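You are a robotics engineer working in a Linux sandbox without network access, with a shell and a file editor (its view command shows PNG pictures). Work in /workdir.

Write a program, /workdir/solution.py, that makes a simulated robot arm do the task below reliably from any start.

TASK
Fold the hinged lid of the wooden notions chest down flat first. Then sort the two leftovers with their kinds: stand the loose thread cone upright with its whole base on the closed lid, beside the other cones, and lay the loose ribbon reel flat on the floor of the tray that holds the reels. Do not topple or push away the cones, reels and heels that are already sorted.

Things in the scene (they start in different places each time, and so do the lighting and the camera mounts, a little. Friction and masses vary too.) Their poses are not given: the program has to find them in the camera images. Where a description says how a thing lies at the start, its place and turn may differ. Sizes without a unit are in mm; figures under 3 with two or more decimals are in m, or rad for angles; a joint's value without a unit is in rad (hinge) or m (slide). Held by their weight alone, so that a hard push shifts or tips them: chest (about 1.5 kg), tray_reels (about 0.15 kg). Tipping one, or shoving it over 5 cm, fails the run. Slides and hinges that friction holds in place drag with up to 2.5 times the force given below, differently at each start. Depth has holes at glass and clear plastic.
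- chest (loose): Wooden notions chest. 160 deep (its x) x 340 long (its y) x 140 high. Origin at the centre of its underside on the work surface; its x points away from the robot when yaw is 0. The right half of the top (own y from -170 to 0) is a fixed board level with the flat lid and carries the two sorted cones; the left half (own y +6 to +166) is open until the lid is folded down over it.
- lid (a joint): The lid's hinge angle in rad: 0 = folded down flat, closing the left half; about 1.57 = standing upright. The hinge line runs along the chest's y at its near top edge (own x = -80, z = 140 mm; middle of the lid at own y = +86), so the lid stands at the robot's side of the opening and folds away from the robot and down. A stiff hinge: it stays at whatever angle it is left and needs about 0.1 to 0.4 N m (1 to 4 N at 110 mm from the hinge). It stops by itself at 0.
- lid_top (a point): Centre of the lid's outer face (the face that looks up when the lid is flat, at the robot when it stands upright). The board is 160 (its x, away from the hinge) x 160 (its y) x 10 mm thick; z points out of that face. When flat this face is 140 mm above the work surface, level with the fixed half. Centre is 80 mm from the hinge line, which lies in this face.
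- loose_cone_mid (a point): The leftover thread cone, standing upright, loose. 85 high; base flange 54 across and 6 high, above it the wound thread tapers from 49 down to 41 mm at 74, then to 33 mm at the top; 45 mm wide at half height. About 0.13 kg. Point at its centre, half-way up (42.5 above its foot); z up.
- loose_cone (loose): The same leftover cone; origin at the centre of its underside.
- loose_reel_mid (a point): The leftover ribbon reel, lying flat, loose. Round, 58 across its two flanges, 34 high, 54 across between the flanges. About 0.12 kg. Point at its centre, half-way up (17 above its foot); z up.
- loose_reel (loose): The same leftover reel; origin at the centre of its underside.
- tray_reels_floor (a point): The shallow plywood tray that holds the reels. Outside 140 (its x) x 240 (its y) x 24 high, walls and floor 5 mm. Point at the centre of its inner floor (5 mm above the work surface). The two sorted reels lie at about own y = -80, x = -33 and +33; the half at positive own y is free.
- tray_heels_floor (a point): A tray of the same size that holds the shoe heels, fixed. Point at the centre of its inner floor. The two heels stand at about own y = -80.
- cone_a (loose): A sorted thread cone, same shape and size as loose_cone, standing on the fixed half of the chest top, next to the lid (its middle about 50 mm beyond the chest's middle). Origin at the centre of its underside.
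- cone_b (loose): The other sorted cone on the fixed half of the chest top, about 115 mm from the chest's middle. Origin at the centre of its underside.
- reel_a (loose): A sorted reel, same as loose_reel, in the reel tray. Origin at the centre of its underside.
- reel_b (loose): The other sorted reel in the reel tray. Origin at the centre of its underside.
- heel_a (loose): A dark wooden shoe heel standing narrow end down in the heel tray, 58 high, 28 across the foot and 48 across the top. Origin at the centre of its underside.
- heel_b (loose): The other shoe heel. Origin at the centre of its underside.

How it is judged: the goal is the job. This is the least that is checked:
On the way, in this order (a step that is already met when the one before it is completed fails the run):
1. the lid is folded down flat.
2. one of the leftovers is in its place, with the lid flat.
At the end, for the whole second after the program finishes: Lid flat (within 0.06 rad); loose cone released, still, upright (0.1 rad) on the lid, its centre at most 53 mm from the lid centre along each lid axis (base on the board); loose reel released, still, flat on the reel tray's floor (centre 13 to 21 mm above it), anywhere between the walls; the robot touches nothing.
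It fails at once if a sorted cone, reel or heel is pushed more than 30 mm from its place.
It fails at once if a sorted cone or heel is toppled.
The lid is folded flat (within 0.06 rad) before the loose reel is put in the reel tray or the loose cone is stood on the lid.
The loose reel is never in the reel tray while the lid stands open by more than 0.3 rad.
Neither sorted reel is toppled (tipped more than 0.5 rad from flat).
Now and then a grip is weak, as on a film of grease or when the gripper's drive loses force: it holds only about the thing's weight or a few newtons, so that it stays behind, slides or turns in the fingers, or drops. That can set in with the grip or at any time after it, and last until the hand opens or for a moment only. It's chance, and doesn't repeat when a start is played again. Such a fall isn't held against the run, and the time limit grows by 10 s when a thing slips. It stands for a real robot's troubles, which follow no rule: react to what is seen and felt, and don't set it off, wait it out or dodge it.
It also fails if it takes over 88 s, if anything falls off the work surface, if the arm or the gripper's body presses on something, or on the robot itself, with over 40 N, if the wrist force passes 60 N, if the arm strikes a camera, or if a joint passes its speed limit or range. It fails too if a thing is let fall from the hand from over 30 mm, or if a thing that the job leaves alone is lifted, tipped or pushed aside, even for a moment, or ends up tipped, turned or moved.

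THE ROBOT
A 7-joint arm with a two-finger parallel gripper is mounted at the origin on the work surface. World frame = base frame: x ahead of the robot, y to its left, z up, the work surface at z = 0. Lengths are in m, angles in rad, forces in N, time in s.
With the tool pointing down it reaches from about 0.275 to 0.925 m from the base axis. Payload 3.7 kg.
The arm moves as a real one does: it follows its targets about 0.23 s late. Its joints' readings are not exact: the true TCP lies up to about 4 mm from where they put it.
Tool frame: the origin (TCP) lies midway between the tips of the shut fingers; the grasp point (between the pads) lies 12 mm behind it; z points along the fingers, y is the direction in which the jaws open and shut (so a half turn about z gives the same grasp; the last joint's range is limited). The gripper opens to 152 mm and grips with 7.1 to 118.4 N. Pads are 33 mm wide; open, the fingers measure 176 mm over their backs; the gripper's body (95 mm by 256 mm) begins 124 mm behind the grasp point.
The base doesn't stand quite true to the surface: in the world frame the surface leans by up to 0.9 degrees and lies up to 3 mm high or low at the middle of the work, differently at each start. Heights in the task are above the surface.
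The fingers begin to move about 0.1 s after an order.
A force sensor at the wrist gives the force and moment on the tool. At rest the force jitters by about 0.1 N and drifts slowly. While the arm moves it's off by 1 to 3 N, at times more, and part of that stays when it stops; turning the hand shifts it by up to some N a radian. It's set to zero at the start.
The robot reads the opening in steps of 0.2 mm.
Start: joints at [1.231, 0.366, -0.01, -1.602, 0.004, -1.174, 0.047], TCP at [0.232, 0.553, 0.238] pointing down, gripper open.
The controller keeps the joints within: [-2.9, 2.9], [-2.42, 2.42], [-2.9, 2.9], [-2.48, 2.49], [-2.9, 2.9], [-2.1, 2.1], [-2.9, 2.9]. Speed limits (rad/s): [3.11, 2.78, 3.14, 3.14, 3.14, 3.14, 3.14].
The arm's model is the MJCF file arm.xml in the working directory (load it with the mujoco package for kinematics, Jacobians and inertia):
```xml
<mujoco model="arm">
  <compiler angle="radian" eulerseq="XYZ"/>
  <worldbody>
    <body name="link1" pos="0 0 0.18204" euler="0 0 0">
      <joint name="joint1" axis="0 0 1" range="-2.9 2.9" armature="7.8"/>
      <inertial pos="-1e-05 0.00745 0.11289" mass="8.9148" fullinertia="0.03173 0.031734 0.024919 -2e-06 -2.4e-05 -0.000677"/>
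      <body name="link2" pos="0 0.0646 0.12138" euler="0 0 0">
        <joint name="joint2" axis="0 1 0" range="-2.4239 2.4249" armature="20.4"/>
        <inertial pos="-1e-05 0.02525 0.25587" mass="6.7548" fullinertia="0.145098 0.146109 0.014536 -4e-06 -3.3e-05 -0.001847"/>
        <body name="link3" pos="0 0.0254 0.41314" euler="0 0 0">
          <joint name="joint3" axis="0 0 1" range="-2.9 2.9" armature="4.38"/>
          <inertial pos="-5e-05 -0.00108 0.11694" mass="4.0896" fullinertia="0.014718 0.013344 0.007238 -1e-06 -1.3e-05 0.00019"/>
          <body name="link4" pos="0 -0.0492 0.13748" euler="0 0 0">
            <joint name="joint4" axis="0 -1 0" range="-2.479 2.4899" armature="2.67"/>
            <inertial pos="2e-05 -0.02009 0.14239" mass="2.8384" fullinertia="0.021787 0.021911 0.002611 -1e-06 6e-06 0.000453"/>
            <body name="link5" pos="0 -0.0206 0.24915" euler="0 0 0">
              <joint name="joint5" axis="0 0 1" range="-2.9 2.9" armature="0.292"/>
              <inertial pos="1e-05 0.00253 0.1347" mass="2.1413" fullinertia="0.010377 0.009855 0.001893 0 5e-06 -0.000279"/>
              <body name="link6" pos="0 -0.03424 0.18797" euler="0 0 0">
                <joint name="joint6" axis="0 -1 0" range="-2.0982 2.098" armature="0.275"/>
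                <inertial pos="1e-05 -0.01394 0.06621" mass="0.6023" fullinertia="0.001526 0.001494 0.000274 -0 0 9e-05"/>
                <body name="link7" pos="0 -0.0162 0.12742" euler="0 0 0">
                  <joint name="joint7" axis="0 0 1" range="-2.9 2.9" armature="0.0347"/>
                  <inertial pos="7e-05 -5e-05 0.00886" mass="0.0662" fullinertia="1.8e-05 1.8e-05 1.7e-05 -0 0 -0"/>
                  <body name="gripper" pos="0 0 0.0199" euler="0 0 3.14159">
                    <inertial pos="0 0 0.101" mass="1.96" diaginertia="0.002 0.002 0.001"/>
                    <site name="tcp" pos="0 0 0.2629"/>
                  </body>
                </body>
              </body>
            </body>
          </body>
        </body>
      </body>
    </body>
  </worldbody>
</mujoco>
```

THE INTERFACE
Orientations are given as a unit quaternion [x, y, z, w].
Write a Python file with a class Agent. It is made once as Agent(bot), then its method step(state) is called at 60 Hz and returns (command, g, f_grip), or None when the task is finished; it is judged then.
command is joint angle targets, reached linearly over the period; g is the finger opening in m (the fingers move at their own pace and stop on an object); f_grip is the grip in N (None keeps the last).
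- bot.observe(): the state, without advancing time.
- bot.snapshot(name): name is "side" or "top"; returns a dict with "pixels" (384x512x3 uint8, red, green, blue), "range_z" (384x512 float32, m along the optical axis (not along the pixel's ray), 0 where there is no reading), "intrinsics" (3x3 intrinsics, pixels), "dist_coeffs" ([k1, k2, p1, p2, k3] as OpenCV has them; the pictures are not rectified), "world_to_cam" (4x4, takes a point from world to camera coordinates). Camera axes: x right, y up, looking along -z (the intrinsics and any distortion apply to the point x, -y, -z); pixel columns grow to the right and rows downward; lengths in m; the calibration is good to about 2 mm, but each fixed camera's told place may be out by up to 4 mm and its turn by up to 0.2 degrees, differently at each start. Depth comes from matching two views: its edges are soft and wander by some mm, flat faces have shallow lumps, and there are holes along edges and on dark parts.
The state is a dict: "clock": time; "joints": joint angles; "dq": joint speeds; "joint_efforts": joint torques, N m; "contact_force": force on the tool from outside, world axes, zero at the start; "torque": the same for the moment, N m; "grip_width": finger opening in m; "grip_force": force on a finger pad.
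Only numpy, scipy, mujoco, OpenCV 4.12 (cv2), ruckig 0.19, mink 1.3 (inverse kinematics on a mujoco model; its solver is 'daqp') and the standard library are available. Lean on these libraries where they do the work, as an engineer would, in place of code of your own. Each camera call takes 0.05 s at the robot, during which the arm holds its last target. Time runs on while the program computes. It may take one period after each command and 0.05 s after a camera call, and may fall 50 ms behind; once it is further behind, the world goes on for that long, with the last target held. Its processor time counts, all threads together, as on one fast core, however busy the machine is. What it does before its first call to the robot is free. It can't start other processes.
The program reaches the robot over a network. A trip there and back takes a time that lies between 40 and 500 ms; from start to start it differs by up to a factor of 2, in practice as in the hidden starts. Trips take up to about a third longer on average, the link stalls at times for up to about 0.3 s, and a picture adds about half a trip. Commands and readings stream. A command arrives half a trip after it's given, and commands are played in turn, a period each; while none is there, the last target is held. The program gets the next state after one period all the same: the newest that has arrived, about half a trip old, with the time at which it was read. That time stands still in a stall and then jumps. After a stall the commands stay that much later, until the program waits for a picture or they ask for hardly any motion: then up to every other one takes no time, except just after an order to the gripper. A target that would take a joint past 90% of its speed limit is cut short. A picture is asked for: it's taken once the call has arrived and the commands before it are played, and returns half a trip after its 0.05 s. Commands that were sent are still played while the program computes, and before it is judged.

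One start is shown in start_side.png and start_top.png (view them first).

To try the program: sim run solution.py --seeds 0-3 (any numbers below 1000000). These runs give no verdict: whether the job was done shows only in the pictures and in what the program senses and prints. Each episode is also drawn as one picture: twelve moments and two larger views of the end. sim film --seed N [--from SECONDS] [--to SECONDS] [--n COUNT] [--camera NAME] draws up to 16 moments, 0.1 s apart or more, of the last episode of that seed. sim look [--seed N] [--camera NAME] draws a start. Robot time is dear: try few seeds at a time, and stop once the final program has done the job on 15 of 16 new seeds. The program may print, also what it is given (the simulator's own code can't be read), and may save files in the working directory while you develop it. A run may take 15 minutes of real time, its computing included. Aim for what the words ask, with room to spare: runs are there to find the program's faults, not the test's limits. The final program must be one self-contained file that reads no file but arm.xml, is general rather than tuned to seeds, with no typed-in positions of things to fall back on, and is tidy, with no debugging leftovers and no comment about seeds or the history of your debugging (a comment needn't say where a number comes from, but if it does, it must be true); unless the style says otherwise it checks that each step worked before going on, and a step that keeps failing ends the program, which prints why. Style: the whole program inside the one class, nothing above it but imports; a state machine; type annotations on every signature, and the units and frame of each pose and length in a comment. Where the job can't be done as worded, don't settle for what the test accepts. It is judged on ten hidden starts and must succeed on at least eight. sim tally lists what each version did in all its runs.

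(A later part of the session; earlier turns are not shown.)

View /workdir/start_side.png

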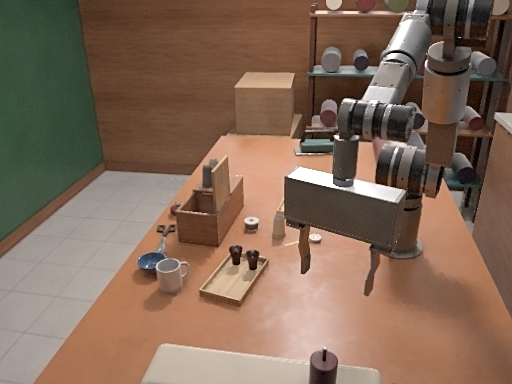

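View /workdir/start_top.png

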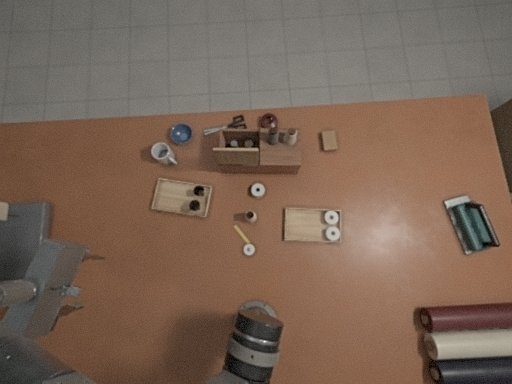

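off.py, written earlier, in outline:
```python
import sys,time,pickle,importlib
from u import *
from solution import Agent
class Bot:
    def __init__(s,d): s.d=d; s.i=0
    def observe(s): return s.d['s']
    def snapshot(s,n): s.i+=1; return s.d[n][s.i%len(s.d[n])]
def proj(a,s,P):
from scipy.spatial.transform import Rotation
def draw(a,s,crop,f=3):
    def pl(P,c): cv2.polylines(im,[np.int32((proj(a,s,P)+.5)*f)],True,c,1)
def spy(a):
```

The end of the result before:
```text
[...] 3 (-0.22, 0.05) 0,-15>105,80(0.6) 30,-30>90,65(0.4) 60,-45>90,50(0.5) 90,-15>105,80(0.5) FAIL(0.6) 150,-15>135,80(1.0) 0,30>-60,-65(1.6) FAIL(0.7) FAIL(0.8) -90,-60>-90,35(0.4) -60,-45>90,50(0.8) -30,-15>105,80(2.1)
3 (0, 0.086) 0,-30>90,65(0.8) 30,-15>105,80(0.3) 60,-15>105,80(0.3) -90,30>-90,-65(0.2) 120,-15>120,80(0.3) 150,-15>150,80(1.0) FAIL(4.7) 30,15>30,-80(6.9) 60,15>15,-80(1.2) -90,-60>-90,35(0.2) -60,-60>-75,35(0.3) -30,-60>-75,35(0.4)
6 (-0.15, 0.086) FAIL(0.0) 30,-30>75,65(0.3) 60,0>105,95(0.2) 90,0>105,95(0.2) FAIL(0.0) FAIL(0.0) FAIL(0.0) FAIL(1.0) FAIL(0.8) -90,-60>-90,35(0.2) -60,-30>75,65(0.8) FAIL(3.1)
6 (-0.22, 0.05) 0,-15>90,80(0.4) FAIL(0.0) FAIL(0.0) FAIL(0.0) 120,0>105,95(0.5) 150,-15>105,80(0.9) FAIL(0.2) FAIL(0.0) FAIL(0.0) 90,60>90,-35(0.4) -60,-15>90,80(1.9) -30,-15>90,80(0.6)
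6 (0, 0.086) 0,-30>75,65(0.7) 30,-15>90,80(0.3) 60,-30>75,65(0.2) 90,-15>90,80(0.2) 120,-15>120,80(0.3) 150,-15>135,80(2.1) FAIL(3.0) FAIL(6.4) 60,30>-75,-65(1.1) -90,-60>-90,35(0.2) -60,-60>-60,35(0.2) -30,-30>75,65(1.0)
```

```bash
cd /workdir; cat > t3.py <<'E'
from off import *
from itertools import pairwise
d=load(0);a=Agent(Bot(d));next(a.routine)
for p in np.linspace(a.pose,[.5,0,.3,0,0],60): a._solve(a.arm,p)
for p in np.linspace(p,a.LOOKOUT,60): a._solve(a.arm,p)
def why(poses):
    a.scratch.update(a.arm.q)
    for s,e in pairwise(poses):
        for pose in np.linspace(s,e,int(a._length(e-s)/.03)+2)[1:]:
            b=a.scratch.q;err=a._solve(a.scratch,pose);q=a.scratch.q
            if err>.003: return 'E%s'%(np.argmax(abs(q)/[2.9,2.42,2.9,2.48,2.9,2.1,2.9])+1)
            if abs(q-b).max()>.35: return 'J '
            if abs(q[5])>1.9: return 'W '
    return '. '
for P in([.67,.1,.185],[.5,.1,.025]):
  print(P,list(range(-165,166,15)))
  for t in(-95,-80,-65,-50,-35,-15,0,15,35,50,65,80,95):
    print('%4d'%t,*[why([a.LOOKOUT,np.r_[P[:2],.3,np.radians([y,t])],np.r_[P,np.radians([y,t])]]) for y in range(-165,166,15)])
E
OMP_NUM_THREADS=1 python t3.py
```

```text
[0.67, 0.1, 0.185] [-165, -150, -135, -120, -105, -90, -75, -60, -45, -30, -15, 0, 15, 30, 45, 60, 75, 90, 105, 120, 135, 150, 165]
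 -95 W  J  J  J  J  E4 E4 E4 E4 E4 E4 E4 E4 E4 E7 E7 .  W  W  W  W  W  W 
 -80 W  W  W  W  W  J  J  E4 E4 E4 E4 E4 E4 .  E7 .  .  .  W  W  W  W  W 
 -65 W  W  W  W  W  .  .  .  J  E4 E4 E4 .  .  .  .  .  .  .  W  W  W  W 
 -50 W  W  W  W  W  .  .  .  .  .  .  E4 J  .  .  .  .  .  .  W  W  W  W 
 -35 W  W  W  W  .  .  .  .  .  .  .  .  .  .  .  .  .  .  .  .  W  W  W 
 -15 .  .  .  .  .  .  .  .  .  .  .  .  .  .  .  .  .  .  .  .  .  .  . 
   0 .  .  .  .  .  .  .  .  .  .  .  .  .  .  .  .  .  .  .  .  .  .  . 
  15 E7 .  .  .  .  .  .  .  .  .  .  .  .  .  .  .  .  .  .  .  .  .  . 
  35 .  .  .  .  .  .  .  .  W  W  W  W  W  W  W  W  .  .  .  .  .  .  . 
  50 J  .  .  .  .  .  .  W  W  W  W  W  W  W  W  W  W  .  .  .  .  .  . 
  65 .  .  .  .  .  .  W  W  W  W  W  W  W  W  W  W  W  .  .  .  .  .  . 
  80 E4 .  .  .  W  W  W  W  W  W  W  W  W  W  W  W  W  W  .  .  .  .  E4
  95 E4 .  W  W  W  W  W  W  W  W  W  W  W  W  W  W  W  W  .  .  .  .  E4
[0.5, 0.1, 0.025] [-165, -150, -135, -120, -105, -90, -75, -60, -45, -30, -15, 0, 15, 30, 45, 60, 75, 90, 105, 120, 135, 150, 165]
 -95 J  J  E4 E4 E4 E4 E4 E4 E4 E4 E4 E4 E4 E4 E7 E7 .  W  W  W  W  W  W 
 -80 W  W  J  J  E4 E4 E4 E4 E4 E4 E4 E4 E4 E4 E7 E7 .  .  W  W  W  W  W 
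 -65 W  W  W  W  W  J  E4 E4 E4 E4 E4 E4 E4 E4 E7 E7 .  .  .  W  W  W  W 
 -50 W  W  W  W  .  .  .  .  E7 E4 E4 E4 E4 E4 E7 E7 .  .  .  .  W  W  W 
 -35 W  .  .  .  .  .  .  .  .  E4 E4 E4 E4 .  .  .  .  .  .  .  .  .  . 
 -15 .  .  .  .  .  .  .  .  .  .  .  .  .  .  .  .  .  .  .  .  .  .  . 
   0 E7 .  .  .  .  .  .  .  .  .  .  .  .  .  .  .  .  .  .  .  .  .  . 
  15 E7 .  .  .  .  .  .  .  .  .  .  .  .  .  .  .  .  .  .  .  .  .  . 
  35 E7 .  .  .  .  .  .  .  .  .  .  W  W  .  .  .  .  .  .  .  .  E4 E4
  50 E4 E4 .  .  .  .  .  .  W  W  W  W  W  W  W  W  .  .  .  .  .  E4 E4
  65 E4 E4 E4 .  .  .  .  W  W  W  W  W  W  W  W  W  W  .  .  .  .  E4 E4
  80 E4 E4 E4 .  .  W  W  W  W  W  W  W  W  W  W  W  W  .  .  .  .  E4 E4
  95 E4 E4 E4 W  W  W  W  W  W  W  W  W  W  W  W  W  W  W  .  .  .  E4 E4
```

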